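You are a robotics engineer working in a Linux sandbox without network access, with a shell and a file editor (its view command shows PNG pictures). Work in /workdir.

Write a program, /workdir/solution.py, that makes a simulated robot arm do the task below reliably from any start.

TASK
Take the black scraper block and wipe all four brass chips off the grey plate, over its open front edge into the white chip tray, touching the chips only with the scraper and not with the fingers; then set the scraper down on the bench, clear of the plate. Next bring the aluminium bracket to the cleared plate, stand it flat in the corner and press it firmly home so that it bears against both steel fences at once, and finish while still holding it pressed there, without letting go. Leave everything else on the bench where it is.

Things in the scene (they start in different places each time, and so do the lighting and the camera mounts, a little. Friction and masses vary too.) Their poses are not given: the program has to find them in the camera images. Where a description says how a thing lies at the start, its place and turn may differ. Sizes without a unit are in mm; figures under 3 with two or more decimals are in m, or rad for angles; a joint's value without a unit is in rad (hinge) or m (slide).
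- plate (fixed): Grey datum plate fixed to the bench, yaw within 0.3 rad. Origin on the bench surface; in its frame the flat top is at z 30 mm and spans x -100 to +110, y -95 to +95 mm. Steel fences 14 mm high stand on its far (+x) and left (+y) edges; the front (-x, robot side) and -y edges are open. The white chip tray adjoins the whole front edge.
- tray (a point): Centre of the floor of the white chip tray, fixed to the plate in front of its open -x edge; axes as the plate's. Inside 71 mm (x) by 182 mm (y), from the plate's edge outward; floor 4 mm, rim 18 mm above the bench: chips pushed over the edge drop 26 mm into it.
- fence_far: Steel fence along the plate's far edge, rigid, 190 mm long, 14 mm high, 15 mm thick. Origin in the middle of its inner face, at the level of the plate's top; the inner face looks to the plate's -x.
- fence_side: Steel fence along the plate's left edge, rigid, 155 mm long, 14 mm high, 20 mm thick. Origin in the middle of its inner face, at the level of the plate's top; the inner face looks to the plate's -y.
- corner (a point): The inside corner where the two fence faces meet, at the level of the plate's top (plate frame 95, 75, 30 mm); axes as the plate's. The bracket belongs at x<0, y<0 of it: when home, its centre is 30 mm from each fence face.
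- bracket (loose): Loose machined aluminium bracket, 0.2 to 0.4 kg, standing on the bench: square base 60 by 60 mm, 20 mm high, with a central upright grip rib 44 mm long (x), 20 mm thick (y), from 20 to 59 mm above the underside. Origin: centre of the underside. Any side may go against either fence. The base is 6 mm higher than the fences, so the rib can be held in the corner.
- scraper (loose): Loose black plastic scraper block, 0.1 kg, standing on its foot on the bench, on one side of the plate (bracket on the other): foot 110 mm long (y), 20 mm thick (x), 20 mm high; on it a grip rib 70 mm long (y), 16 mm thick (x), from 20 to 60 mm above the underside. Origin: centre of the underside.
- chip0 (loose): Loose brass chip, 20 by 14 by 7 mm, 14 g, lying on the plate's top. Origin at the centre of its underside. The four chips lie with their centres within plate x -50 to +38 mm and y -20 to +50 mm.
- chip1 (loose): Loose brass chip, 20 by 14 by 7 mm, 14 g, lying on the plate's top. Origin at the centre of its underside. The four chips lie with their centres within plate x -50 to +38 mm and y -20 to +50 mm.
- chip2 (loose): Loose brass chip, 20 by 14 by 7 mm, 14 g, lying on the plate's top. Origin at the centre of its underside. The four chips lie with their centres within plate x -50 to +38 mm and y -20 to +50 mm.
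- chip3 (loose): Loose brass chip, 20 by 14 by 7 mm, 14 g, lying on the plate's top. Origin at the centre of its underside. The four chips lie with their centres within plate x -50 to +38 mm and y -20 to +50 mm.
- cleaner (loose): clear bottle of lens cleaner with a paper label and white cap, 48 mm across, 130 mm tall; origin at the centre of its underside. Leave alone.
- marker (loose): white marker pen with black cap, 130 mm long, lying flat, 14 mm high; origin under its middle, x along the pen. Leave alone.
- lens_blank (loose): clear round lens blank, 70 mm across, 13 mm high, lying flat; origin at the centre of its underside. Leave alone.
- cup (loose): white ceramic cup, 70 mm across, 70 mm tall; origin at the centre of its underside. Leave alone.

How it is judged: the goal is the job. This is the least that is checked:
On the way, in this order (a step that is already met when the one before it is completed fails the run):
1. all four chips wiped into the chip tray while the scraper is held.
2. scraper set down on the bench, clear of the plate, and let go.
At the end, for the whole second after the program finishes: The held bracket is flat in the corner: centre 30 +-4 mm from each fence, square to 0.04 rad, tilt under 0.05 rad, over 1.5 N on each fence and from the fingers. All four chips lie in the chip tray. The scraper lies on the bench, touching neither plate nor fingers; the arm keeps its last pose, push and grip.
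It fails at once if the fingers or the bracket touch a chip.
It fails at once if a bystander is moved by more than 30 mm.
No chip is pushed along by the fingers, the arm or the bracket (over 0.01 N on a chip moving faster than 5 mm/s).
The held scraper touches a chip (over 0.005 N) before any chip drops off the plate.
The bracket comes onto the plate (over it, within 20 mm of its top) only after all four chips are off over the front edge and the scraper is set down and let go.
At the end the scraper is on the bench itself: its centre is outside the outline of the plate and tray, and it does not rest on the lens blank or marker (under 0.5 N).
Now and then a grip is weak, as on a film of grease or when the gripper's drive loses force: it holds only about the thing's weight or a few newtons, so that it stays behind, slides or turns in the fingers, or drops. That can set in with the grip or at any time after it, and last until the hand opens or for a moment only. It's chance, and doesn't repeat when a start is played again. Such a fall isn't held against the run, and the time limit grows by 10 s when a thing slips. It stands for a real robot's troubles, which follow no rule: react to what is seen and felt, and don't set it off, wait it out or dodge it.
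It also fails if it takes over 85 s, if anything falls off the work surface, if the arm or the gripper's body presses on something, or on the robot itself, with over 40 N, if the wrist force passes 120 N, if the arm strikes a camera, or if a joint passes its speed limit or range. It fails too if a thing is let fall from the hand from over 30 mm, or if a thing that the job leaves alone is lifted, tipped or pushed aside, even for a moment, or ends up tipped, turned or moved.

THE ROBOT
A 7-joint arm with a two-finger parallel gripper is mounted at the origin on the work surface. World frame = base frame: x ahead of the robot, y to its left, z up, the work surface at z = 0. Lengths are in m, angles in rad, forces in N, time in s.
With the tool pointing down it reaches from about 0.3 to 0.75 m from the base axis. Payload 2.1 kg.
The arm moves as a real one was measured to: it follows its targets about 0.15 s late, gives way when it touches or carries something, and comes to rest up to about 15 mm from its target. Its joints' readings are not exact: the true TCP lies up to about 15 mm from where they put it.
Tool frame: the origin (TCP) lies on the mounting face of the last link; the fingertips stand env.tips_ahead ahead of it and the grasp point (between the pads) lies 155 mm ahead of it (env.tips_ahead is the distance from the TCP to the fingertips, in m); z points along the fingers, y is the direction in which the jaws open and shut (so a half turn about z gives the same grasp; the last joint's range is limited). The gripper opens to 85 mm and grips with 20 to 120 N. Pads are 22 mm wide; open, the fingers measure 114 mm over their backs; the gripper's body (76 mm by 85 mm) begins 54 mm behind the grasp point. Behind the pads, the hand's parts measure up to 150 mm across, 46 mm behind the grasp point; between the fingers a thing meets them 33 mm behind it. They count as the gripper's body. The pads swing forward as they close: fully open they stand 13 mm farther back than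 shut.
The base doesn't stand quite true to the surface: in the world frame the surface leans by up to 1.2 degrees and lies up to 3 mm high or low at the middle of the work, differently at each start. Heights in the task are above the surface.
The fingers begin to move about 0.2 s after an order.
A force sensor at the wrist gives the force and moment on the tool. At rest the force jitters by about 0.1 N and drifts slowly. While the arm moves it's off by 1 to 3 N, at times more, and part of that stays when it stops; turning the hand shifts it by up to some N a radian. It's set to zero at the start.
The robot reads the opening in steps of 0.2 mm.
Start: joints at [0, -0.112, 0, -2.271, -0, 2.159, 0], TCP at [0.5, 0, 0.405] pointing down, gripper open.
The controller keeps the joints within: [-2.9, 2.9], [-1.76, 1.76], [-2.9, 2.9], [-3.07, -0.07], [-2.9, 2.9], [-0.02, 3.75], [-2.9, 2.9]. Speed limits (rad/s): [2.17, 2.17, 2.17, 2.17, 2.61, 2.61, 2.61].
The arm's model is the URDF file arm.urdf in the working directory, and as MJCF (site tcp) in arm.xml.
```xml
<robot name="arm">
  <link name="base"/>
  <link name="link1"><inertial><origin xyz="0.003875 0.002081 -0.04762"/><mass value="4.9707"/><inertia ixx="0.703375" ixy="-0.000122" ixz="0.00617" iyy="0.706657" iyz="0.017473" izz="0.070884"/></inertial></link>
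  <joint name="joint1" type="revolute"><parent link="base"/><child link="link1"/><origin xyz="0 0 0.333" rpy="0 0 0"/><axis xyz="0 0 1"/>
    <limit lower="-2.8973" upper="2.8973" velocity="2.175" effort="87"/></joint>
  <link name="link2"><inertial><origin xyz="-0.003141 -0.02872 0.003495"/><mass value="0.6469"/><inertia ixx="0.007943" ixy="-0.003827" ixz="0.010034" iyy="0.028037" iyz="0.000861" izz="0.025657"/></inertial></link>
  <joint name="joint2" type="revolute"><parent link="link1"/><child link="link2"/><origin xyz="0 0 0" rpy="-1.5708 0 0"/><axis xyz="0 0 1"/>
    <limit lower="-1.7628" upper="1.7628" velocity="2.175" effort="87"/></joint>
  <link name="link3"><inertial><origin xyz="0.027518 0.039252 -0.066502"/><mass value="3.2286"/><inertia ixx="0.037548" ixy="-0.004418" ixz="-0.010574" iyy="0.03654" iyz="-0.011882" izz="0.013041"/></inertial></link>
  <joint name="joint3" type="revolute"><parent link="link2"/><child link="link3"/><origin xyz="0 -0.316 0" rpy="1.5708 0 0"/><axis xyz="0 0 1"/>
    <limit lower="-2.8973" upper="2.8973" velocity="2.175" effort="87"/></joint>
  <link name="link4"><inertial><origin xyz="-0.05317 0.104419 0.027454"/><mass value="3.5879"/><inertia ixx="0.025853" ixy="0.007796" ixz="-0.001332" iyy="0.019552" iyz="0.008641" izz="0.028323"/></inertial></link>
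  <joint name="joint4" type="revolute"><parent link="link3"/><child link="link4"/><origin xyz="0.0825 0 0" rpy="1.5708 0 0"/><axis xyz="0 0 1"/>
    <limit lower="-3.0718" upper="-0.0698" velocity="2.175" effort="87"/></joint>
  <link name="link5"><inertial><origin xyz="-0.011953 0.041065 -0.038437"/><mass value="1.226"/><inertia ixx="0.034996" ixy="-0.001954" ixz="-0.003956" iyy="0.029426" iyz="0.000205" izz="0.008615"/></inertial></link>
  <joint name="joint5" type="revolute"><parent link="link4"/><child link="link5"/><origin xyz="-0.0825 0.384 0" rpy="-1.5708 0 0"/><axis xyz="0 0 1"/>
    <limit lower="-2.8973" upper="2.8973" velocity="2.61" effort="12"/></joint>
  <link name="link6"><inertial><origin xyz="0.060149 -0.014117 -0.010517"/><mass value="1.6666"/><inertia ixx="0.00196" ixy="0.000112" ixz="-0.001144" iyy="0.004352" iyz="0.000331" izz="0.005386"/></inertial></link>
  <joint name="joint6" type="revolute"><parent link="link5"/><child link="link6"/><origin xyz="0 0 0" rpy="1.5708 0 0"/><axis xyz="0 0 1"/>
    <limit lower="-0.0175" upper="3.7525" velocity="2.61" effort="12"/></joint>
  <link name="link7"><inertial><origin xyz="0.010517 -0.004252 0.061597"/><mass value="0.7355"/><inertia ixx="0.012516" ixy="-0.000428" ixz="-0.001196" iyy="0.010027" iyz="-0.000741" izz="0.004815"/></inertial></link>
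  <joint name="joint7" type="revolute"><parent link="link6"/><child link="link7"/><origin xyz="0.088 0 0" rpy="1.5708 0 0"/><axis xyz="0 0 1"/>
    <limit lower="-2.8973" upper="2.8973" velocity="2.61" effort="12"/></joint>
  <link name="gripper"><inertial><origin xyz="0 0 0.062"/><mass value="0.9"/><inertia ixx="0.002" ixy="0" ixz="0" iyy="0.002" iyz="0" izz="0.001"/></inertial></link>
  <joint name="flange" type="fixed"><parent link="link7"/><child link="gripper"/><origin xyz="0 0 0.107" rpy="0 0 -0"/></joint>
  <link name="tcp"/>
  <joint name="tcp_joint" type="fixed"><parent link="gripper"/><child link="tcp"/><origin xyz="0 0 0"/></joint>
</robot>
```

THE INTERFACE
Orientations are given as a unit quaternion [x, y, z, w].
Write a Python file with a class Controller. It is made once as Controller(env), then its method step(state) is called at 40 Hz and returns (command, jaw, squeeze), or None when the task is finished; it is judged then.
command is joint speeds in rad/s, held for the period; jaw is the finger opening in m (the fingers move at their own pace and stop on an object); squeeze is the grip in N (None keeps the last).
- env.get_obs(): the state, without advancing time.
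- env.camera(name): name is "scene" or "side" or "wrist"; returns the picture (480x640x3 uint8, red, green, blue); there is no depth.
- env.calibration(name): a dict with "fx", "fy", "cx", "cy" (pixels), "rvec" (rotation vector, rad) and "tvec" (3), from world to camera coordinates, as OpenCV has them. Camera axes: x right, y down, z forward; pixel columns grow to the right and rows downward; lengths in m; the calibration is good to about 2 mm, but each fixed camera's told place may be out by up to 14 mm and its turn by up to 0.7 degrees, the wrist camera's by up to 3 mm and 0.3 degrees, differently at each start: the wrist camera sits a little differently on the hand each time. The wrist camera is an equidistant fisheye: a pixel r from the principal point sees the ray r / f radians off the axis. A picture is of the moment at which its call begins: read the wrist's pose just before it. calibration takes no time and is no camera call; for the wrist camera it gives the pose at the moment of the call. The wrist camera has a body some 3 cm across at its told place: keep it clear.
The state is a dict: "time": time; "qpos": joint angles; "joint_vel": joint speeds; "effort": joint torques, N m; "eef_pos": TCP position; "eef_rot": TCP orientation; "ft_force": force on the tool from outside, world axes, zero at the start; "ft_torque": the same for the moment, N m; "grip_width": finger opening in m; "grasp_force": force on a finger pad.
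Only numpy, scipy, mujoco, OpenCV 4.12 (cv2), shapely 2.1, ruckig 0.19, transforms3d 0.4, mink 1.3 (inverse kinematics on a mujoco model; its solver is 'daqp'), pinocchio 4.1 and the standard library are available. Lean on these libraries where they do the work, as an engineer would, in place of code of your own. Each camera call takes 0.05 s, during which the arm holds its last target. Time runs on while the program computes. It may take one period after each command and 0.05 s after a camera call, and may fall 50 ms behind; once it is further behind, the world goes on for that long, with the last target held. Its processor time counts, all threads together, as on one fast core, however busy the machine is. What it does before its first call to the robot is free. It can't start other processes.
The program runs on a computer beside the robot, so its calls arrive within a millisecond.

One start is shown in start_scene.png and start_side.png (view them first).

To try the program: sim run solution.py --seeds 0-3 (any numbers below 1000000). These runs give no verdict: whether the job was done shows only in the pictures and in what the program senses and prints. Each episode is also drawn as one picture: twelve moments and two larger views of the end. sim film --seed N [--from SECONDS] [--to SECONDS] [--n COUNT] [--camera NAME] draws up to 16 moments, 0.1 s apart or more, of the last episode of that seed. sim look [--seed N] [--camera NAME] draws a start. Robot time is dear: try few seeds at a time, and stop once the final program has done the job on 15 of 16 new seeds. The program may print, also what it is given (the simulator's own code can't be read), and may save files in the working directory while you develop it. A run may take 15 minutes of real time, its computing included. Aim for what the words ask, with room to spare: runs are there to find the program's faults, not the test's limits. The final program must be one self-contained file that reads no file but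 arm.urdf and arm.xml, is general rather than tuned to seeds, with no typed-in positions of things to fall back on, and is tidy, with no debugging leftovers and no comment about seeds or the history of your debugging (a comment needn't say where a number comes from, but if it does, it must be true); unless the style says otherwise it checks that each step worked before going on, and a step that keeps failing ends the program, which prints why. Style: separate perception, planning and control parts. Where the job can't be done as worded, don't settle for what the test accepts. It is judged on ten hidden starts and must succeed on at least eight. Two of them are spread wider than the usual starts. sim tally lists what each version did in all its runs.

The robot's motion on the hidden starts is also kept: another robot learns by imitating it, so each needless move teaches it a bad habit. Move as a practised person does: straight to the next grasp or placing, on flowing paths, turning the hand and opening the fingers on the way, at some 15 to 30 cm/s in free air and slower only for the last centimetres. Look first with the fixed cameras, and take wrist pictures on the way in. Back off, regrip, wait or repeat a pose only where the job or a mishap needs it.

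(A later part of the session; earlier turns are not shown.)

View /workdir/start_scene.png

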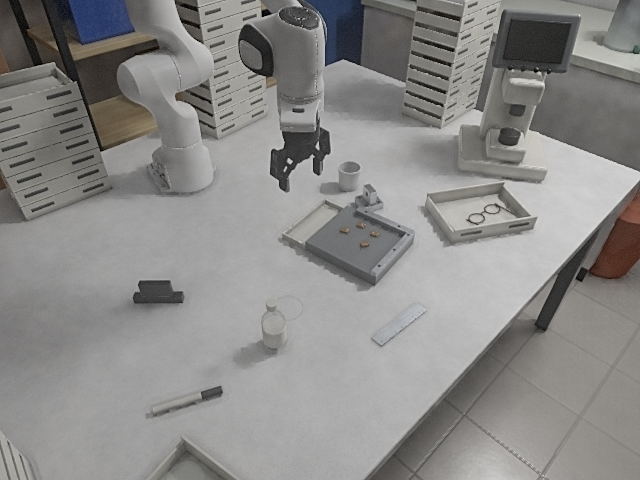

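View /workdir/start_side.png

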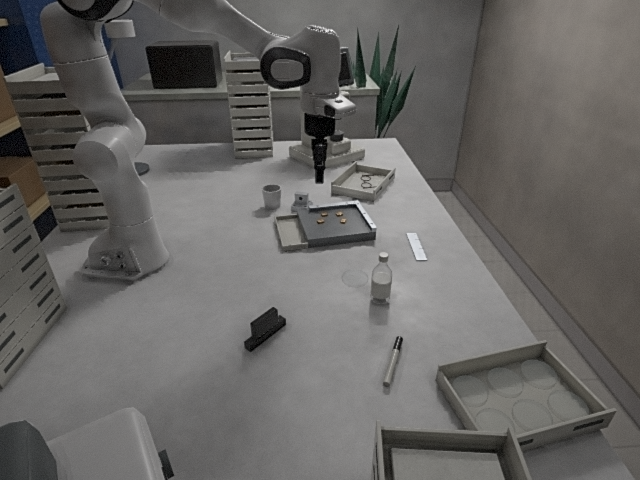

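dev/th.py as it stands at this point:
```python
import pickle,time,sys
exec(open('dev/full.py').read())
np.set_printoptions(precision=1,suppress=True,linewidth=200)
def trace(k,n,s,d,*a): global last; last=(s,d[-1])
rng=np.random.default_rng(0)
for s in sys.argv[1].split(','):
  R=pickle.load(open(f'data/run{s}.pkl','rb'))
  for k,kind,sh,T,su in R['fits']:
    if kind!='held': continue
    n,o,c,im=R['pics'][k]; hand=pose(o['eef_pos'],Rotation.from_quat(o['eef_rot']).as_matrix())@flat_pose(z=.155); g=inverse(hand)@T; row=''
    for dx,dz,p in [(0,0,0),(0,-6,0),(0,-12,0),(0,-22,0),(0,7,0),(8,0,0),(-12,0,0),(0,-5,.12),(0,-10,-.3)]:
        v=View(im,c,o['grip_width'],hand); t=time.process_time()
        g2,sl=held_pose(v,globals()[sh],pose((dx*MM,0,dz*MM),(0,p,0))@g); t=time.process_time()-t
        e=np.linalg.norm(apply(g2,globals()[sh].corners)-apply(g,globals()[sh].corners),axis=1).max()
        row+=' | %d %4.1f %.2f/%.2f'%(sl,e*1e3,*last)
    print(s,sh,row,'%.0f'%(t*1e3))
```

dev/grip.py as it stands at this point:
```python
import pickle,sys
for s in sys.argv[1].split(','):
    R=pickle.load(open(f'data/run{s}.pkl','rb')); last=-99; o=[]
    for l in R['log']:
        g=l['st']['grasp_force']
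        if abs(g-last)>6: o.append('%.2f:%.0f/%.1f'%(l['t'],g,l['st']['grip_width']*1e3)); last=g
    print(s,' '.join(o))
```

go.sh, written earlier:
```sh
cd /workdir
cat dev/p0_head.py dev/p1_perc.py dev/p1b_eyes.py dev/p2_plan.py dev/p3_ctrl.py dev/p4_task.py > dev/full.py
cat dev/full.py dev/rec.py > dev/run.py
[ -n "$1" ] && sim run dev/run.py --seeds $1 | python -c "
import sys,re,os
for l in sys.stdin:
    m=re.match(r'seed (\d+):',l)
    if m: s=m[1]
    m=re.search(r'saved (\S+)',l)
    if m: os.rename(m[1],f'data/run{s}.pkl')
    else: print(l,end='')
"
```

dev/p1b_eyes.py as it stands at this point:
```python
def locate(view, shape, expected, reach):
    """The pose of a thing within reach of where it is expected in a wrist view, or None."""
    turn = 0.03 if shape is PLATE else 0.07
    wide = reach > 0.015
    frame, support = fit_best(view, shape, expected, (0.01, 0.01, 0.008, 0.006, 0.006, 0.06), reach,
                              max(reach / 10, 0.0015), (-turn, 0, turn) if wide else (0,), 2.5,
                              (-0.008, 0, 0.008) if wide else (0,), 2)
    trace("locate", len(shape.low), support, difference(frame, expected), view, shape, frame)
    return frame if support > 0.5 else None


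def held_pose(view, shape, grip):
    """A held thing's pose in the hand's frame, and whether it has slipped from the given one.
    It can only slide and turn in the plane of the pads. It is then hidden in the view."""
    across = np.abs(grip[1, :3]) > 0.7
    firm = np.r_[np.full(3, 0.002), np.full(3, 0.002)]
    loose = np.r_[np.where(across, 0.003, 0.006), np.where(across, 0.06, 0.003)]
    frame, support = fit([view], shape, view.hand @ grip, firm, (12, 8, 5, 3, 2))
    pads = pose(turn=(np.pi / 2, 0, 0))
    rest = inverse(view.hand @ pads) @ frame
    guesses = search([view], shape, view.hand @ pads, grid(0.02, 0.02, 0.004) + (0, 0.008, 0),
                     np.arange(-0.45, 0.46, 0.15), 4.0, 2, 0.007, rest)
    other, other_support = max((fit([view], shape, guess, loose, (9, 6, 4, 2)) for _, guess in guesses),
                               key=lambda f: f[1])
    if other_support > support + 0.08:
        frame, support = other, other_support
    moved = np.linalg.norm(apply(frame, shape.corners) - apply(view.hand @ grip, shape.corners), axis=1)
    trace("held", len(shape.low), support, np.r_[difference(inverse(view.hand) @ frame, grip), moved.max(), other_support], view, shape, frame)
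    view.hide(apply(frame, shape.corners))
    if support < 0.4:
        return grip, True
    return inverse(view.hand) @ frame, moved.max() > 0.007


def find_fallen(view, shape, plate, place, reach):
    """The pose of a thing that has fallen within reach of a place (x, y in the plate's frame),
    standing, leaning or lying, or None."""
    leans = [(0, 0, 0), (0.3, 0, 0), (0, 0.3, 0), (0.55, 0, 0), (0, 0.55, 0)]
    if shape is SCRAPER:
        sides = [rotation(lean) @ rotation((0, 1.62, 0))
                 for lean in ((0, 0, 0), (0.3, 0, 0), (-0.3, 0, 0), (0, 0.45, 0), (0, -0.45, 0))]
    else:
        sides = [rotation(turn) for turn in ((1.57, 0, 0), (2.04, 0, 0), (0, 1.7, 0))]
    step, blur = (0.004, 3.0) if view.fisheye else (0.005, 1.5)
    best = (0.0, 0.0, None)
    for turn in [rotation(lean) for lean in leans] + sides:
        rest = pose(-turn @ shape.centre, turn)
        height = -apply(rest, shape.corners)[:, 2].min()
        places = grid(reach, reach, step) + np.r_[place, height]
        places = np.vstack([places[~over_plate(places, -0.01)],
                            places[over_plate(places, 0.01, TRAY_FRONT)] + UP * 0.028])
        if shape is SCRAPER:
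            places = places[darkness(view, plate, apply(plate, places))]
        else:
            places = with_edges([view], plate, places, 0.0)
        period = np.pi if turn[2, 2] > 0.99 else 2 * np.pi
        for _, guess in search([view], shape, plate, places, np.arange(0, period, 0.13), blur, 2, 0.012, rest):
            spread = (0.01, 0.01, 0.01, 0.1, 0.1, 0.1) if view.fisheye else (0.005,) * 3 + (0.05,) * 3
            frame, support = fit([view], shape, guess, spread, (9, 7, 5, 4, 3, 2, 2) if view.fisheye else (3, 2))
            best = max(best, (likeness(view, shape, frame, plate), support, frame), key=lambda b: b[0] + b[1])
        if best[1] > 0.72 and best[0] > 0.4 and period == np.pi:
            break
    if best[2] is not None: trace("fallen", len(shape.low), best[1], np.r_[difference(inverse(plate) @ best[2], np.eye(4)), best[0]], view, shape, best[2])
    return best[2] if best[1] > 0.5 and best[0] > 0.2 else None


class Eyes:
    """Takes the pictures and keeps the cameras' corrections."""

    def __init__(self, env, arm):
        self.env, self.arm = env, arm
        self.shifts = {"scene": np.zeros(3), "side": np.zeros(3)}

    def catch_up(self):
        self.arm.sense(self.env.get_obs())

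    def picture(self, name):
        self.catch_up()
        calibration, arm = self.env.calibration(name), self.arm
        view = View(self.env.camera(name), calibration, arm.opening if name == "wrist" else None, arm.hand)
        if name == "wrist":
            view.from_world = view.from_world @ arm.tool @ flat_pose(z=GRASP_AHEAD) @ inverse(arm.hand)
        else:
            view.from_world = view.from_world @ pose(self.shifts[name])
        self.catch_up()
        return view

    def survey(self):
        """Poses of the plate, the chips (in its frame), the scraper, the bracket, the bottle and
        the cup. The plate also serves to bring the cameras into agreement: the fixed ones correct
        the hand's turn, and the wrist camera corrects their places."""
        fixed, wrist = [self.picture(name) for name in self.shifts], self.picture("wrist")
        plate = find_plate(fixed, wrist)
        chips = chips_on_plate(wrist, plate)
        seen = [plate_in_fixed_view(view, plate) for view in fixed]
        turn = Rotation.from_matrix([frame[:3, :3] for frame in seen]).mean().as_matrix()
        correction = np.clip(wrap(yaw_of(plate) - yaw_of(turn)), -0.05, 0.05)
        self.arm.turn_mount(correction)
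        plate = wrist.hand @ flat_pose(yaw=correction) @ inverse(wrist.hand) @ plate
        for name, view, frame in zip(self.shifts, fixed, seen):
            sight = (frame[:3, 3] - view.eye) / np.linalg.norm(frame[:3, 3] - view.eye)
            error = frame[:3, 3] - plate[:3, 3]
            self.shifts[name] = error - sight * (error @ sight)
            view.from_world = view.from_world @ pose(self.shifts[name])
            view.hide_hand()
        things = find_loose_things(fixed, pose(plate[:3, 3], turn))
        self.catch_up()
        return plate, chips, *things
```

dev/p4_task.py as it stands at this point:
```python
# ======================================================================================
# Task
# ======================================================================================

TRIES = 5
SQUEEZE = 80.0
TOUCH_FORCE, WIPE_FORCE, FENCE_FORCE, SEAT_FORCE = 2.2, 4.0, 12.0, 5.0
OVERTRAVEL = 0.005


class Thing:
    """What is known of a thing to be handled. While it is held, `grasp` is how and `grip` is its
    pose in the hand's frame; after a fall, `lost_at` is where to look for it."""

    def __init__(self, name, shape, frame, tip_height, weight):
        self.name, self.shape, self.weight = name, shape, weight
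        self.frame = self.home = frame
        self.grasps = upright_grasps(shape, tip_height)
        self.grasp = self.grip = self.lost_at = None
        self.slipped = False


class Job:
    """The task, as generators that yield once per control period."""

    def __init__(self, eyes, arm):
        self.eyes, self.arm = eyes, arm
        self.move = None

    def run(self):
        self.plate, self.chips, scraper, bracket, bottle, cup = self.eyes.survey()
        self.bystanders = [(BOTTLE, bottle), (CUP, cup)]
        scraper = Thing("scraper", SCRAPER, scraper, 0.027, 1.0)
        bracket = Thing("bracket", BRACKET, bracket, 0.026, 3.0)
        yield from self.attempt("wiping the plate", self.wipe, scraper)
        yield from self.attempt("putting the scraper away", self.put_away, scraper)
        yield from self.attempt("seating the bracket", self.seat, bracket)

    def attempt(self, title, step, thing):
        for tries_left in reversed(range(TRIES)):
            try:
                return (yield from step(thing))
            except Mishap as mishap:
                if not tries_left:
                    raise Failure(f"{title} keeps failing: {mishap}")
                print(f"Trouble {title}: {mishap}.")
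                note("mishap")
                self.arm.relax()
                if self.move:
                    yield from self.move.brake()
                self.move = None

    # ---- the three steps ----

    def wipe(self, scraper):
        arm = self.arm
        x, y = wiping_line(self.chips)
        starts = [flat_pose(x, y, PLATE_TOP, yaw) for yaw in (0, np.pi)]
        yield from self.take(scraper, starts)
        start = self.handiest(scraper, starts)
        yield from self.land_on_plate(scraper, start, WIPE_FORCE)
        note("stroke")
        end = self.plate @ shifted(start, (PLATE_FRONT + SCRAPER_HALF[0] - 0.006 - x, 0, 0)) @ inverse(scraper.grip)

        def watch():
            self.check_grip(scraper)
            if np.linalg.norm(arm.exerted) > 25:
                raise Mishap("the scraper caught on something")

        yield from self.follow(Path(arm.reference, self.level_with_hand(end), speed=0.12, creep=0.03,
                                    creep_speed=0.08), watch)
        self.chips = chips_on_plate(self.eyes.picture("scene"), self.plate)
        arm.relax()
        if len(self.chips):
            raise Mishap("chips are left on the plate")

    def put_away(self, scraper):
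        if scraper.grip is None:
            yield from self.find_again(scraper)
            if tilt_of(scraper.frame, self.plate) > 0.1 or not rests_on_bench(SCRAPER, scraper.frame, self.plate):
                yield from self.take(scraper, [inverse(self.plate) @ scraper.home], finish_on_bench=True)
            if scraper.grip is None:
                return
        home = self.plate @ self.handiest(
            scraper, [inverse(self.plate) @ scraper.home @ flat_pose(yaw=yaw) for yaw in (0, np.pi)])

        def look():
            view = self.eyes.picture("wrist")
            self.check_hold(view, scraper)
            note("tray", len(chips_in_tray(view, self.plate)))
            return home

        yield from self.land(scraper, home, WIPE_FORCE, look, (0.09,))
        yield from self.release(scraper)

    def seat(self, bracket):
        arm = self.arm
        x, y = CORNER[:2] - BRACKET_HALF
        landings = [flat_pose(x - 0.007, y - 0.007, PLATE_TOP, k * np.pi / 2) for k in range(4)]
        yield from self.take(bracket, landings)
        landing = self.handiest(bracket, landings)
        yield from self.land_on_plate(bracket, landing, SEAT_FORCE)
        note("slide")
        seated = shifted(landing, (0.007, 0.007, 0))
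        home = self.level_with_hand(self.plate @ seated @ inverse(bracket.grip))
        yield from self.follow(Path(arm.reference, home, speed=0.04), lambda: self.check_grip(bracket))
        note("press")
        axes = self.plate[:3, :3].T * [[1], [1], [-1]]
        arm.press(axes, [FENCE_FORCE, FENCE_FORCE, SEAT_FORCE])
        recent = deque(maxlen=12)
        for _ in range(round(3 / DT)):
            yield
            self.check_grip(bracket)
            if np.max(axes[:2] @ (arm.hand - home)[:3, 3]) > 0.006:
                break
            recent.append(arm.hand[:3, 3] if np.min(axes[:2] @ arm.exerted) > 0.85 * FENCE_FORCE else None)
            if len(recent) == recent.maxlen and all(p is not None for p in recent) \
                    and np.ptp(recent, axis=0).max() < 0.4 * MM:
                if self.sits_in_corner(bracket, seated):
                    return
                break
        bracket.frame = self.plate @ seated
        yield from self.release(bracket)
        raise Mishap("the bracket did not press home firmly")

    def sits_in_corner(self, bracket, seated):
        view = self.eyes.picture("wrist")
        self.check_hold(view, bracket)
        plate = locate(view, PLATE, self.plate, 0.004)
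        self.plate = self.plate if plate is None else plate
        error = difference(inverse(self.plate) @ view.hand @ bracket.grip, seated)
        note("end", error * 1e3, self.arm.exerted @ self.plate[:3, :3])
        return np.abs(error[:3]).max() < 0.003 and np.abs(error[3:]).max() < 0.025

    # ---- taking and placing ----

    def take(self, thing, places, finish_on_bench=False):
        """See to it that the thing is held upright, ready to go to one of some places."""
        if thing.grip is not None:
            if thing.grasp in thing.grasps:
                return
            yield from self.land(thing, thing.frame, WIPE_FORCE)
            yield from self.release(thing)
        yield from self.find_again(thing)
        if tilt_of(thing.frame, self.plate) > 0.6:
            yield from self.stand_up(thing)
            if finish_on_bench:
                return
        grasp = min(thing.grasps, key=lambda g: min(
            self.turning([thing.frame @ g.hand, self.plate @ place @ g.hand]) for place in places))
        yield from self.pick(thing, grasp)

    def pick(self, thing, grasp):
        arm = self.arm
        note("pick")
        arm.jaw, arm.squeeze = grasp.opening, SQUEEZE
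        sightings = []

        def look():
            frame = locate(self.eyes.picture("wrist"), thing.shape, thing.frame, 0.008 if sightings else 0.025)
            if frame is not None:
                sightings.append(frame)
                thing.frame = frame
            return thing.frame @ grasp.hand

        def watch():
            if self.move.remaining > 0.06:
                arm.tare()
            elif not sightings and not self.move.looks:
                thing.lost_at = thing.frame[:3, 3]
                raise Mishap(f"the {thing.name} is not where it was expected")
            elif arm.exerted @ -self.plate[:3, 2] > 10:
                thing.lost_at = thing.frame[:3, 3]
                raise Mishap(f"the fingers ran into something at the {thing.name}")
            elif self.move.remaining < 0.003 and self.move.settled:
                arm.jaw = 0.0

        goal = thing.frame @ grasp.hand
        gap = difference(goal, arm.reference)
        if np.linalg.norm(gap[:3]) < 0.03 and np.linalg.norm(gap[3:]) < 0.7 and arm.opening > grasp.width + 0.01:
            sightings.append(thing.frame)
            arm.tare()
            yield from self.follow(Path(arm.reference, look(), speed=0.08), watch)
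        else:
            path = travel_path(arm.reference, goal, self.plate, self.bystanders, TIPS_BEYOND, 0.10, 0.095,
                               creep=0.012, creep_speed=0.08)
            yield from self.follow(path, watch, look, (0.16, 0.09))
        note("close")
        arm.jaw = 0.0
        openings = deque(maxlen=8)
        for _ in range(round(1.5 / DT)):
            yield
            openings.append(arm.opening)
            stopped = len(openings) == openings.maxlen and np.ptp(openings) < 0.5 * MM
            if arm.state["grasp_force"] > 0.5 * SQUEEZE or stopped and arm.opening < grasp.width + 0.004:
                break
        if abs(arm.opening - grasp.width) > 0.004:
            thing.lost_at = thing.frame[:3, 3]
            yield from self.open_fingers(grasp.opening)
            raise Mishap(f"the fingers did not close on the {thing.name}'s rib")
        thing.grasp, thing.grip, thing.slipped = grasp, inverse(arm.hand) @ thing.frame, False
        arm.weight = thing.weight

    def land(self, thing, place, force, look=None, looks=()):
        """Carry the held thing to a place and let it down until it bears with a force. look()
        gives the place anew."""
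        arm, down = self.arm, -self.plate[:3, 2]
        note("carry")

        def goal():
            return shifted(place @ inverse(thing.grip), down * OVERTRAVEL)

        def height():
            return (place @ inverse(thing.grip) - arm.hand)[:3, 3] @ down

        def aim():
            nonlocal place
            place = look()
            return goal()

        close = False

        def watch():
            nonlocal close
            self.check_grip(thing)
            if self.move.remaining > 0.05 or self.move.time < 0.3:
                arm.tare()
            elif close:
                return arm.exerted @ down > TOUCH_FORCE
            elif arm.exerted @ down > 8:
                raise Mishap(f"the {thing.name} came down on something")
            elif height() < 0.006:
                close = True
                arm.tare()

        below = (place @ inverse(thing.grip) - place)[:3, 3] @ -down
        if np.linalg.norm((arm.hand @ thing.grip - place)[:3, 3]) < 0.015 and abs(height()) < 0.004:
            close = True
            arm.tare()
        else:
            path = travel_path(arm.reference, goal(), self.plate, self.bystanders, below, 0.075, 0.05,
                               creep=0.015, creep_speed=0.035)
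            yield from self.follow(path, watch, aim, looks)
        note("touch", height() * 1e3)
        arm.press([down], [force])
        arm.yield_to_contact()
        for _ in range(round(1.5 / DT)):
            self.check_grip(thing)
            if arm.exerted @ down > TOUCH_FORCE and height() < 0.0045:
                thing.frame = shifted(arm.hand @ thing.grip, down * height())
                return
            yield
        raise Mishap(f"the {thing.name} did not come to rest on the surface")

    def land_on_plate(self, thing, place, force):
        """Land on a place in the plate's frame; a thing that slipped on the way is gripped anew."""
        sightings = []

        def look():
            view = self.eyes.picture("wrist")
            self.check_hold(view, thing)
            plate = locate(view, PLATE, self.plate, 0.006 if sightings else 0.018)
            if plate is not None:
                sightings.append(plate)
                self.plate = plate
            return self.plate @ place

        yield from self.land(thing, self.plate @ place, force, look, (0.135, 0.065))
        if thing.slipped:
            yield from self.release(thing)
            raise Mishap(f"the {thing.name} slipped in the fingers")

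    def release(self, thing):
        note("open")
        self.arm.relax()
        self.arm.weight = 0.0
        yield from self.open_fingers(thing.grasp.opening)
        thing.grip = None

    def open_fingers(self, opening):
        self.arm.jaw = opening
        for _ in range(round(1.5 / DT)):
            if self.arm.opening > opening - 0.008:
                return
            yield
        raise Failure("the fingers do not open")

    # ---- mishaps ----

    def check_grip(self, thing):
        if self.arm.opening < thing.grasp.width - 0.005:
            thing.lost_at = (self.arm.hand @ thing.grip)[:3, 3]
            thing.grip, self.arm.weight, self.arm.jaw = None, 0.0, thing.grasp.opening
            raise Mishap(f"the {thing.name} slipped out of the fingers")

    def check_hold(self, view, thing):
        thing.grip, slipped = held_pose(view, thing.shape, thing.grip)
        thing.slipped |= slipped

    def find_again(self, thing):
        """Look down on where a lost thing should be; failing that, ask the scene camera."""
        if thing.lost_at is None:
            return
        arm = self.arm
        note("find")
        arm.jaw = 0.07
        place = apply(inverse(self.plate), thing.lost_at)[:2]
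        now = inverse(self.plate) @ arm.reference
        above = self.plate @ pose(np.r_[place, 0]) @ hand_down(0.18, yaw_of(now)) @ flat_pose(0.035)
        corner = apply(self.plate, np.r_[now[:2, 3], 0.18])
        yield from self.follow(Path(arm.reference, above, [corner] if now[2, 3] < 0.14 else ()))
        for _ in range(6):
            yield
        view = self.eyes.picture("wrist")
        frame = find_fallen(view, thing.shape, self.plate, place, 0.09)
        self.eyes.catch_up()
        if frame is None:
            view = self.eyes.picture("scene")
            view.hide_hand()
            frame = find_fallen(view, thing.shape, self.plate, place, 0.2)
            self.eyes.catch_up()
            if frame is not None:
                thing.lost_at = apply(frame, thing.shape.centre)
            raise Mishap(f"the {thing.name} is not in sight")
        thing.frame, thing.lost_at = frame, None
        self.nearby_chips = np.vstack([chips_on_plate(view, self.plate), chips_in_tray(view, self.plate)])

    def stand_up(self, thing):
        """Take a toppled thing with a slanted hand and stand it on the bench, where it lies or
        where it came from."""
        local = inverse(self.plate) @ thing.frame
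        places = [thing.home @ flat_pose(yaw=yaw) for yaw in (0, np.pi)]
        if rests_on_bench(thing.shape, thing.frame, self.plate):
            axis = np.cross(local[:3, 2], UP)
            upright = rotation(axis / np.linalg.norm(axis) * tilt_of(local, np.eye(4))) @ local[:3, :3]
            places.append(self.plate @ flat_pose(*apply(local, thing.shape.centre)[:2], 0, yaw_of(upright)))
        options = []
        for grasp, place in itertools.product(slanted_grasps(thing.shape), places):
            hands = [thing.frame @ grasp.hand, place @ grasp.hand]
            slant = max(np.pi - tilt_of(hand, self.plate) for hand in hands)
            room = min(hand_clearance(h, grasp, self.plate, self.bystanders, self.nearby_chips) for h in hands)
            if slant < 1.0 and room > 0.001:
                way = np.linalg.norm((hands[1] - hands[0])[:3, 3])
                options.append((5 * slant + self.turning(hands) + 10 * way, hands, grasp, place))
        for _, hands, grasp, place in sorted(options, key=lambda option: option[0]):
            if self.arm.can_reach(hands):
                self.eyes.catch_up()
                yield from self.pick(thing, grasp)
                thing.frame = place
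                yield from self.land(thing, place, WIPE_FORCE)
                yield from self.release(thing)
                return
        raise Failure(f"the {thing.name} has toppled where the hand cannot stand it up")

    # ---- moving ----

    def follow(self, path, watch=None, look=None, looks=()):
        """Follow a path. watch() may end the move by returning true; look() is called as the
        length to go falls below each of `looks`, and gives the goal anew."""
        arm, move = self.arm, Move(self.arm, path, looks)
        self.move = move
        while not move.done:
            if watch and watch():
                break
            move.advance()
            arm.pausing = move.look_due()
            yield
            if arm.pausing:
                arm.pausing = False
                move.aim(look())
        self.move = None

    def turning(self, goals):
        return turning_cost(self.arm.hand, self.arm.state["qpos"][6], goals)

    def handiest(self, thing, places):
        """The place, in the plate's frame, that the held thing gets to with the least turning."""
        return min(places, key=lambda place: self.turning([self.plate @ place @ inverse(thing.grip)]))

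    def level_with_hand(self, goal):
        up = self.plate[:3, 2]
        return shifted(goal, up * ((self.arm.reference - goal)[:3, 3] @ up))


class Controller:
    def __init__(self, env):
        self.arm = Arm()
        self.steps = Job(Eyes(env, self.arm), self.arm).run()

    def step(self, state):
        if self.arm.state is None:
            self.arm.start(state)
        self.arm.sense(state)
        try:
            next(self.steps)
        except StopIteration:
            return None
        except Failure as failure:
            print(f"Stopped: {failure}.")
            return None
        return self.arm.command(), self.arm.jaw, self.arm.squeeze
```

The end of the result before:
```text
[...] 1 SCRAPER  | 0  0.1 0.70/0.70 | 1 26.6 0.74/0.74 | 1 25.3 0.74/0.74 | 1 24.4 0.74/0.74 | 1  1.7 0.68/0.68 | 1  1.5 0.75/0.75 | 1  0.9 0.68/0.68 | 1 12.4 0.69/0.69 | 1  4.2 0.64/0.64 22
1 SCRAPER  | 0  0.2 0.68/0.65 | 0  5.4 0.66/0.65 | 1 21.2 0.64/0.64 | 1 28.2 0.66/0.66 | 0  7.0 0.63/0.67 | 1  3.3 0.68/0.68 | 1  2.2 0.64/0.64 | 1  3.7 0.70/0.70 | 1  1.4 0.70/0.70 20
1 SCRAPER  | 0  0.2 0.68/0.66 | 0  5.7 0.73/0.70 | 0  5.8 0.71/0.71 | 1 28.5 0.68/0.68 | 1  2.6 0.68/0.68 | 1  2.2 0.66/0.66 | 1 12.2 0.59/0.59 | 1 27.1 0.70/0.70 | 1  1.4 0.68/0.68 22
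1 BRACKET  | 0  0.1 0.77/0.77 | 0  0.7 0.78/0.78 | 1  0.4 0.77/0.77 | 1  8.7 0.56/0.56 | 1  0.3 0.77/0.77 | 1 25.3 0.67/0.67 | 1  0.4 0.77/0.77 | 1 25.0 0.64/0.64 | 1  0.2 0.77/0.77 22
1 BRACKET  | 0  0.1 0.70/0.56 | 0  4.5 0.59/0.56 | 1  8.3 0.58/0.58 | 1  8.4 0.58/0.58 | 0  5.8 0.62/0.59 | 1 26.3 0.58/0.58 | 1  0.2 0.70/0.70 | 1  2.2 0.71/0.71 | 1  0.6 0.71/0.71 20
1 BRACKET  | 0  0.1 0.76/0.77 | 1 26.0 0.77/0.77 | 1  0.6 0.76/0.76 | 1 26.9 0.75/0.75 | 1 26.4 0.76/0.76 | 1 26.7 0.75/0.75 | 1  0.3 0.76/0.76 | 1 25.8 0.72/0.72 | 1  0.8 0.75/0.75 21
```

```bash
cd /workdir; python - <<'E'
s=open('dev/p1b_eyes.py').read()
a=s.index('    across = np.abs'); b=s.index('    moved = ')
s=s[:a]+'''    across = np.abs(grip[1, :3]) > 0.7
    loose = np.r_[np.where(across, 0.003, 0.008), np.where(across, 0.02, 0.003)]
    frame, support = fit([view], shape, view.hand @ grip, np.full(6, 0.002), (12, 8, 5, 3, 2))
    pads = view.hand @ pose(turn=(np.pi / 2, 0, 0))
    places = grid(0.02, 0.02, 0.003) + (0, 0.009, 0)
    other_support = merit = support + 0.08 + 0.2 * hole_match(view, shape, frame)
    for angles in ((0,), (-0.3, -0.15, 0.15, 0.3)):
        for _, guess in search([view], shape, pads, places, angles, 3.0, 2 if len(angles) == 1 else 1, 0.007,
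                               inverse(pads) @ frame):
            other, other_support = fit([view], shape, guess, loose, (8, 6, 4, 2))
            turned = np.linalg.norm(difference(other, view.hand @ grip)[3:])
            other_merit = other_support + 0.2 * hole_match(view, shape, other) - 0.3 * turned
            if other_merit > merit:
                frame, support, merit = other, other_support, other_merit
'''+s[b:]
open('dev/p1b_eyes.py','w').write(s)
s=open('dev/p4_task.py').read()
s=s.replace('''            elif arm.exerted @ down > 8:
                raise''','''            elif thing.slipped and arm.exerted @ down > 5:
                return True
            elif arm.exerted @ down > 8:
                raise''').replace("if arm.exerted @ down > TOUCH_FORCE and height() < 0.0045:\n","if arm.exerted @ down > TOUCH_FORCE and (height() < 0.0045 or thing.slipped):\n")
open('dev/p4_task.py','w').write(s)
E
bash dev/go.sh; python dev/th.py 0,1; bash dev/go.sh 2-5;  python dev/grip.py 2,3,4,5
```

```text
0 SCRAPER  | 0  0.0 0.73/0.64 | 1  3.8 0.78/0.51 | 1  3.9 0.78/0.49 | 1  2.8 0.79/0.59 | 0  3.9 0.78/0.49 | 1  3.8 0.77/0.60 | 1  3.2 0.78/0.53 | 0 12.9 0.62/0.70 | 1  3.5 0.78/0.78 24
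0 SCRAPER  | 0  0.0 0.73/0.52 | 1  2.9 0.75/0.55 | 1  0.4 0.71/0.51 | 1  0.0 0.73/0.52 | 0  3.6 0.75/0.53 | 1  1.5 0.75/0.52 | 1  2.7 0.75/0.55 | 0 12.9 0.70/0.73 | 1  1.8 0.73/0.73 21
0 SCRAPER  | 0  0.2 0.75/0.62 | 0  0.3 0.74/0.62 | 1  0.2 0.73/0.59 | 1  0.2 0.74/0.59 | 0  0.4 0.73/0.61 | 1  0.9 0.77/0.59 | 1  0.4 0.74/0.59 | 1  3.8 0.77/0.77 | 1  0.9 0.73/0.73 22
0 BRACKET  | 0  0.1 0.64/0.52 | 0  0.8 0.64/0.52 | 1  0.6 0.64/0.52 | 1  0.5 0.60/0.52 | 0  0.6 0.64/0.52 | 1  0.7 0.64/0.52 | 1  1.1 0.60/0.52 | 1 23.5 0.63/0.63 | 1 15.3 0.59/0.62 20
0 BRACKET  | 0  0.2 0.62/0.52 | 0  0.4 0.60/0.52 | 1  0.2 0.62/0.52 | 1  0.2 0.62/0.52 | 0  6.2 0.54/0.52 | 1  1.3 0.63/0.50 | 1  0.2 0.62/0.52 | 1 24.2 0.68/0.68 | 1 39.2 0.57/0.50 20
0 BRACKET  | 0  0.1 0.69/0.55 | 0  0.3 0.69/0.56 | 1  0.1 0.69/0.55 | 1  0.0 0.69/0.55 | 0  0.2 0.69/0.57 | 1  0.3 0.69/0.55 | 1  0.1 0.69/0.55 | 0  7.8 0.69/0.64 | 1  0.0 0.69/0.69 23
1 SCRAPER  | 0  0.1 0.70/0.60 | 0  4.0 0.71/0.75 | 1  0.6 0.70/0.53 | 1  3.8 0.71/0.75 | 1  3.4 0.70/0.75 | 1 25.5 0.75/0.75 | 1  0.7 0.70/0.55 | 0 12.9 0.59/0.63 | 1  3.0 0.68/0.68 22
1 SCRAPER  | 0  0.2 0.68/0.55 | 0  5.4 0.66/0.66 | 1  2.8 0.67/0.59 | 1  4.0 0.68/0.58 | 0  7.0 0.63/0.58 | 1  3.9 0.68/0.58 | 1  3.4 0.67/0.60 | 1  4.3 0.71/0.71 | 1  4.1 0.68/0.68 18
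1 SCRAPER  | 0  0.2 0.68/0.60 | 0  5.7 0.73/0.56 | 1  3.4 0.74/0.61 | 1  3.7 0.72/0.60 | 1  3.6 0.69/0.56 | 1  3.3 0.74/0.58 | 1  3.4 0.75/0.63 | 0 13.0 0.60/0.65 | 1  4.1 0.69/0.69 21
1 BRACKET  | 0  0.1 0.77/0.47 | 0  0.5 0.78/0.44 | 1  0.3 0.78/0.47 | 1  0.2 0.78/0.47 | 1  0.2 0.78/0.47 | 1  0.5 0.78/0.46 | 1  0.3 0.78/0.46 | 0  7.6 0.65/0.65 | 1  0.5 0.78/0.78 21
1 BRACKET  | 0  0.1 0.70/0.54 | 0  0.5 0.73/0.54 | 1  0.6 0.72/0.54 | 1  0.3 0.74/0.53 | 1  0.6 0.74/0.54 | 1  0.6 0.73/0.53 | 1  0.8 0.71/0.52 | 0  8.6 0.58/0.55 | 1  0.3 0.74/0.74 23
1 BRACKET  | 0  0.1 0.76/0.58 | 0  4.9 0.69/0.61 | 1  0.5 0.76/0.58 | 1  0.6 0.76/0.58 | 0  0.4 0.76/0.58 | 1  0.4 0.76/0.60 | 1  0.7 0.76/0.58 | 0  9.0 0.62/0.67 | 1  0.4 0.76/0.76 20
seed 2: ran (19.08 s, 0.98 s of it while the program computed)
  peaks (forces smoothed over 0.04 s; joint_speed as a share of its limit): {'wrist_N': 19.82, 'joint_speed': 0.81}
  printed:
    1.02 pick
       2.08 locate  sup 0.87 [-6.  -4.2 -6.2 -1.1 -1.9 30.2]
       2.38 locate  sup 0.81 [-2.7  1.8 -2.1 -0.2 -1.1  0.3]
    2.98 close
    3.20 carry
       4.85 held  sup 0.70 [  1.5  -0.6  -0.3  -0.   -0.1  -0.    1.7 678.1]
       4.85 locate plate sup 0.49 [  4.3   3.3  -5.1   0.    0.  -24.4]
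       5.10 held  sup 0.77 [  1.6  -0.1  -0.5   0.1  -0.    0.    1.7 654.6]
       5.10 locate plate sup 0.69 [-2.1  3.8 -0.7  0.3  0.  -2.2]
    5.92 touch -3.919710898713312
    6.05 stroke
    7.92 carry
       9.80 held  sup 0.69 [ -1.    0.1   0.1  -0.    0.1  -0.    1.1 658.9]
    9.80 tray 0
    10.72 touch -4.547744956213073
    10.95 open
    11.32 pick
       13.57 locate  sup 0.86 [ 2.7  2.3  2.9  0.4  0.1 45.9]
       13.82 locate  sup 0.72 [ 0.8 -0.   0.4  0.7 -0.3 -7.4]
    14.47 close
    14.72 carry
       15.43 held  sup 0.76 [ -0.6  -0.2   0.7   0.    0.1   0.    1.  635.7]
       15.43 locate plate sup 0.69 [ 4.3 -4.5  0.4  0.1  0.1 -0.9]
       15.70 held  sup 0.75 [  0.1  -0.    0.1   0.1  -0.   -0.    0.2 587.2]
       15.70 locate plate sup 0.67 [ 0.1  0.  -0.3 -0.4  0.3  5.9]
    16.32 touch 1.3717707917884014
    16.32 slide
    16.80 press
       17.73 held  sup 0.77 [ -0.4  -0.1  -0.4   0.1  -0.1  -0.    0.6 505.5]
       17.73 locate plate sup 0.73 [-0.5  3.   1.4 -0.  -0.6  2.3]
    17.73 end [ 0.1 -0.6  1.1  4.4 -1.7 -4. ] [14.5 13.4 -5.5]
seed 3: ran (22.71 s, 1.16 s of it while the program computed)
  peaks (forces smoothed over 0.04 s; joint_speed as a share of its limit): {'wrist_N': 20.17, 'joint_speed': 0.68}
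  printed:
    1.21 pick
       2.78 locate  sup 0.77 [ -1.9 -11.9  -9.3   0.1  -1.4 -31.6]
       3.03 locate  sup 0.92 [-2.   2.9 -2.  -0.5 -1.3 -0.8]
    3.63 close
    3.86 carry
       6.28 held  sup 0.77 [  2.   -0.4  -0.4  -0.1  -0.1   0.    2.1 646.8]
       6.28 locate plate sup 0.77 [ 0.6 -0.7 -4.2 -0.4  0.1 -1.4]
       6.56 held  sup 0.79 [  0.3  -0.1   0.3   0.    0.1   0.    0.5 594.3]
       6.56 locate plate sup 0.74 [ 0.2  0.2  0.2  0.4 -0.4  0.3]
    7.01 touch 4.072802307029567
    7.01 stroke
    8.88 carry
       11.38 held  sup 0.79 [ -0.1  -0.1  -4.4  -0.1  -5.8   0.    4.7 692.8]
    11.38 tray 0
    12.26 touch -4.198163620609485
    12.46 open
    12.83 pick
       16.36 locate  sup 0.69 [  4.1   7.2   4.9  -0.8  -0.7 -10.2]
       16.63 locate  sup 0.73 [ 1.1 -0.2  0.6 -1.1 -0.9 -3.9]
    17.23 close
    17.51 carry
       19.08 held  sup 0.67 [ -1.   -0.7  -1.3  -0.    0.   -0.    1.8 377.2]
       19.08 locate plate sup 0.79 [ 1.2  3.5  4.8  0.7 -0.7 -2.8]
       19.36 held  sup 0.66 [ -0.2  -0.2  -0.9   0.   -0.    0.    0.9 465.2]
       19.36 locate plate sup 0.88 [-1.3 -0.6  2.1 -0.5 -0.3  1.2]
    19.98 touch -0.2595307074030824
    19.98 slide
    20.46 press
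       21.36 held  sup 0.62 [ -2.4   0.4  -0.2   0.    0.    0.    2.4 518.6]
       21.36 locate plate sup 0.66 [-0.6  0.6 -0.2 -0.1 -0.2  2.3]
    21.36 end [ 0.6  0.2  0.5  4.1 -4.9 -1.4] [14.4 13.2 -5.7]
seed 4: ran (21.57 s, 0.87 s of it while the program computed)
  peaks (forces smoothed over 0.04 s; joint_speed as a share of its limit): {'wrist_N': 18.42, 'joint_speed': 0.72}
  printed:
    0.93 pick
       2.33 locate  sup 0.88 [ -9.1  -1.  -10.3  -0.4  -1.2  -2.7]
       2.58 locate  sup 0.93 [-1.6  2.2  1.6  0.5  1.7  1.6]
    3.17 close
    3.40 carry
       5.47 held  sup 0.68 [  1.   -0.   -0.7  -0.1  -0.1  -0.    1.2 676.4]
       5.47 locate plate sup 0.39 [ 17.6 -12.4  -0.4  -0.3   0.    2.5]
       5.72 held  sup 0.68 [  0.6  -0.    0.   -0.1   0.   -0.1   0.6 677.8]
       5.72 locate plate sup 0.82 [-0.7  1.9 -0.9 -1.2 -0.   2.5]
    6.40 touch -1.4998028133814987
    6.40 stroke
    8.28 carry
       10.60 held  sup 0.75 [  1.1  -0.1  -0.2  -0.2  -6.   -0.1   1.5 690.2]
    10.60 tray 0
    11.50 touch -4.333937362285701
    11.70 open
    12.07 pick
       15.32 locate  sup 0.74 [  5.7  -1.7   6.2  -0.   -0.7 -38.3]
       15.57 locate  sup 0.76 [  0.7  -0.   -1.9  -0.1   0.3 -12.8]
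    16.23 close
    16.48 carry
       17.85 held  sup 0.67 [ -0.6  -0.8   0.5  -0.1   0.1   0.    1.1 585.4]
       17.85 locate plate sup 0.75 [ 2.5  2.4  0.1  0.2 -0.2 -2.4]
       18.10 held  sup 0.65 [  0.   -0.   -0.   -0.    0.1   0.    0.1 523.4]
       18.10 locate plate sup 0.86 [-1.1 -0.4  1.1 -0.2 -0.7  0. ]
    18.77 touch -1.9858985562405564
    18.77 slide
    19.25 press
       20.18 held  sup 0.72 [ -0.3   0.   -0.4  -0.1  -0.   -0.    0.5 528. ]
       20.18 locate plate sup 0.85 [ 0.2  0.8  0.6  0.5 -0.1  6.2]
    20.18 end [ 0.2 -0.7 -1.7  2.2  0.2 -6.1] [12.6 13.  -4.6]
seed 5: ran (20.24 s, 1.02 s of it while the program computed)
  peaks (forces smoothed over 0.04 s; joint_speed as a share of its limit): {'wrist_N': 19.77, 'joint_speed': 0.36}
  printed:
    1.09 pick
       2.72 locate  sup 0.41 [ 19.5 -12.6  -6.9   0.    0.1  -3.6]
       2.97 locate  sup 0.86 [  7.2   4.3   4.9  -0.1   0.4 -76.6]
    3.59 close
    3.84 carry
       5.84 held  sup 0.62 [  0.8  -1.8   6.7   0.2   0.6   0.1   7.  675.5]
       5.84 locate plate sup 0.88 [ 2.  -0.4  0.8  1.9 -1.4  3.8]
       6.12 held  sup 0.74 [  1.3  -0.1  -3.4  -0.    0.5   0.1   3.7 756. ]
       6.12 locate plate sup 0.80 [-1.3 -1.7 -1.4  1.2 -0.6  0.4]
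    6.94 touch -3.6858329713603823
    7.07 stroke
    8.94 carry
       10.82 held  sup 0.77 [ -0.    0.1  -0.3   0.   -0.    0.    0.3 830.3]
    10.82 tray 0
    11.59 touch -1.417025387303108
    11.59 open
    11.94 pick
       14.24 locate  sup 0.74 [ -0.6   5.   -0.7   0.5   0.1 -12.8]
       14.49 locate  sup 0.74 [-1.3 -0.8 -0.9  0.3 -0.1  6.5]
    15.14 close
    15.39 carry
       16.67 held  sup 0.66 [ -0.7  -0.4   0.6  -0.1   0.   -0.    1.  489.5]
       16.67 locate plate sup 0.84 [-2.2  4.4 -0.5 -0.3  0.1  0.8]
       16.92 held  sup 0.66 [  0.2  -0.2   0.6  -0.   -0.    0.    0.7 535.1]
       16.92 locate plate sup 0.88 [ 0.9 -0.3 -0.6 -0.5  0.1 -1.1]
    17.49 touch 1.060196942873597
    17.49 slide
    17.97 press
       18.87 held  sup 0.80 [ -0.4   0.1   1.1  -0.1  -7.7  -0.2   1.4 553.5]
       18.87 locate plate sup 0.83 [ 1.2  0.5  0.6  0.  -0.5 -0. ]
    18.87 end [ 0.2 -0.  -0.2  1.5  4.2  1.3] [13.8 13.2 -5.2]
seed 2 drawn, picture: /workdir/pics/film_33_2.png
seed 3 drawn, picture: /workdir/pics/film_33_3.png
seed 4 drawn, picture: /workdir/pics/film_33_4.png
seed 5 drawn, picture: /workdir/pics/film_33_5.png
4 run
2 1.02:0/85.5 3.20:65/16.6 3.23:78/15.6 11.18:27/17.8 11.20:0/21.3 14.70:12/19.7 14.72:80/19.0
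3 1.21:0/85.5 3.86:50/16.3 3.88:81/15.1 12.68:12/17.5 12.71:0/20.9 17.48:15/19.9 17.51:80/19.0 20.01:65/19.4 20.03:44/19.5 20.08:36/19.5 20.88:82/19.2
4 0.93:0/85.5 3.40:61/16.4 3.42:79/15.2 11.93:24/17.6 11.95:0/21.1 16.45:12/19.9 16.48:80/19.2
5 1.09:0/85.5 3.82:10/15.7 3.84:78/15.1 4.07:50/15.4 4.09:40/15.6 4.19:33/15.6 11.82:0/18.0 15.37:11/19.7 15.39:80/19.0
```

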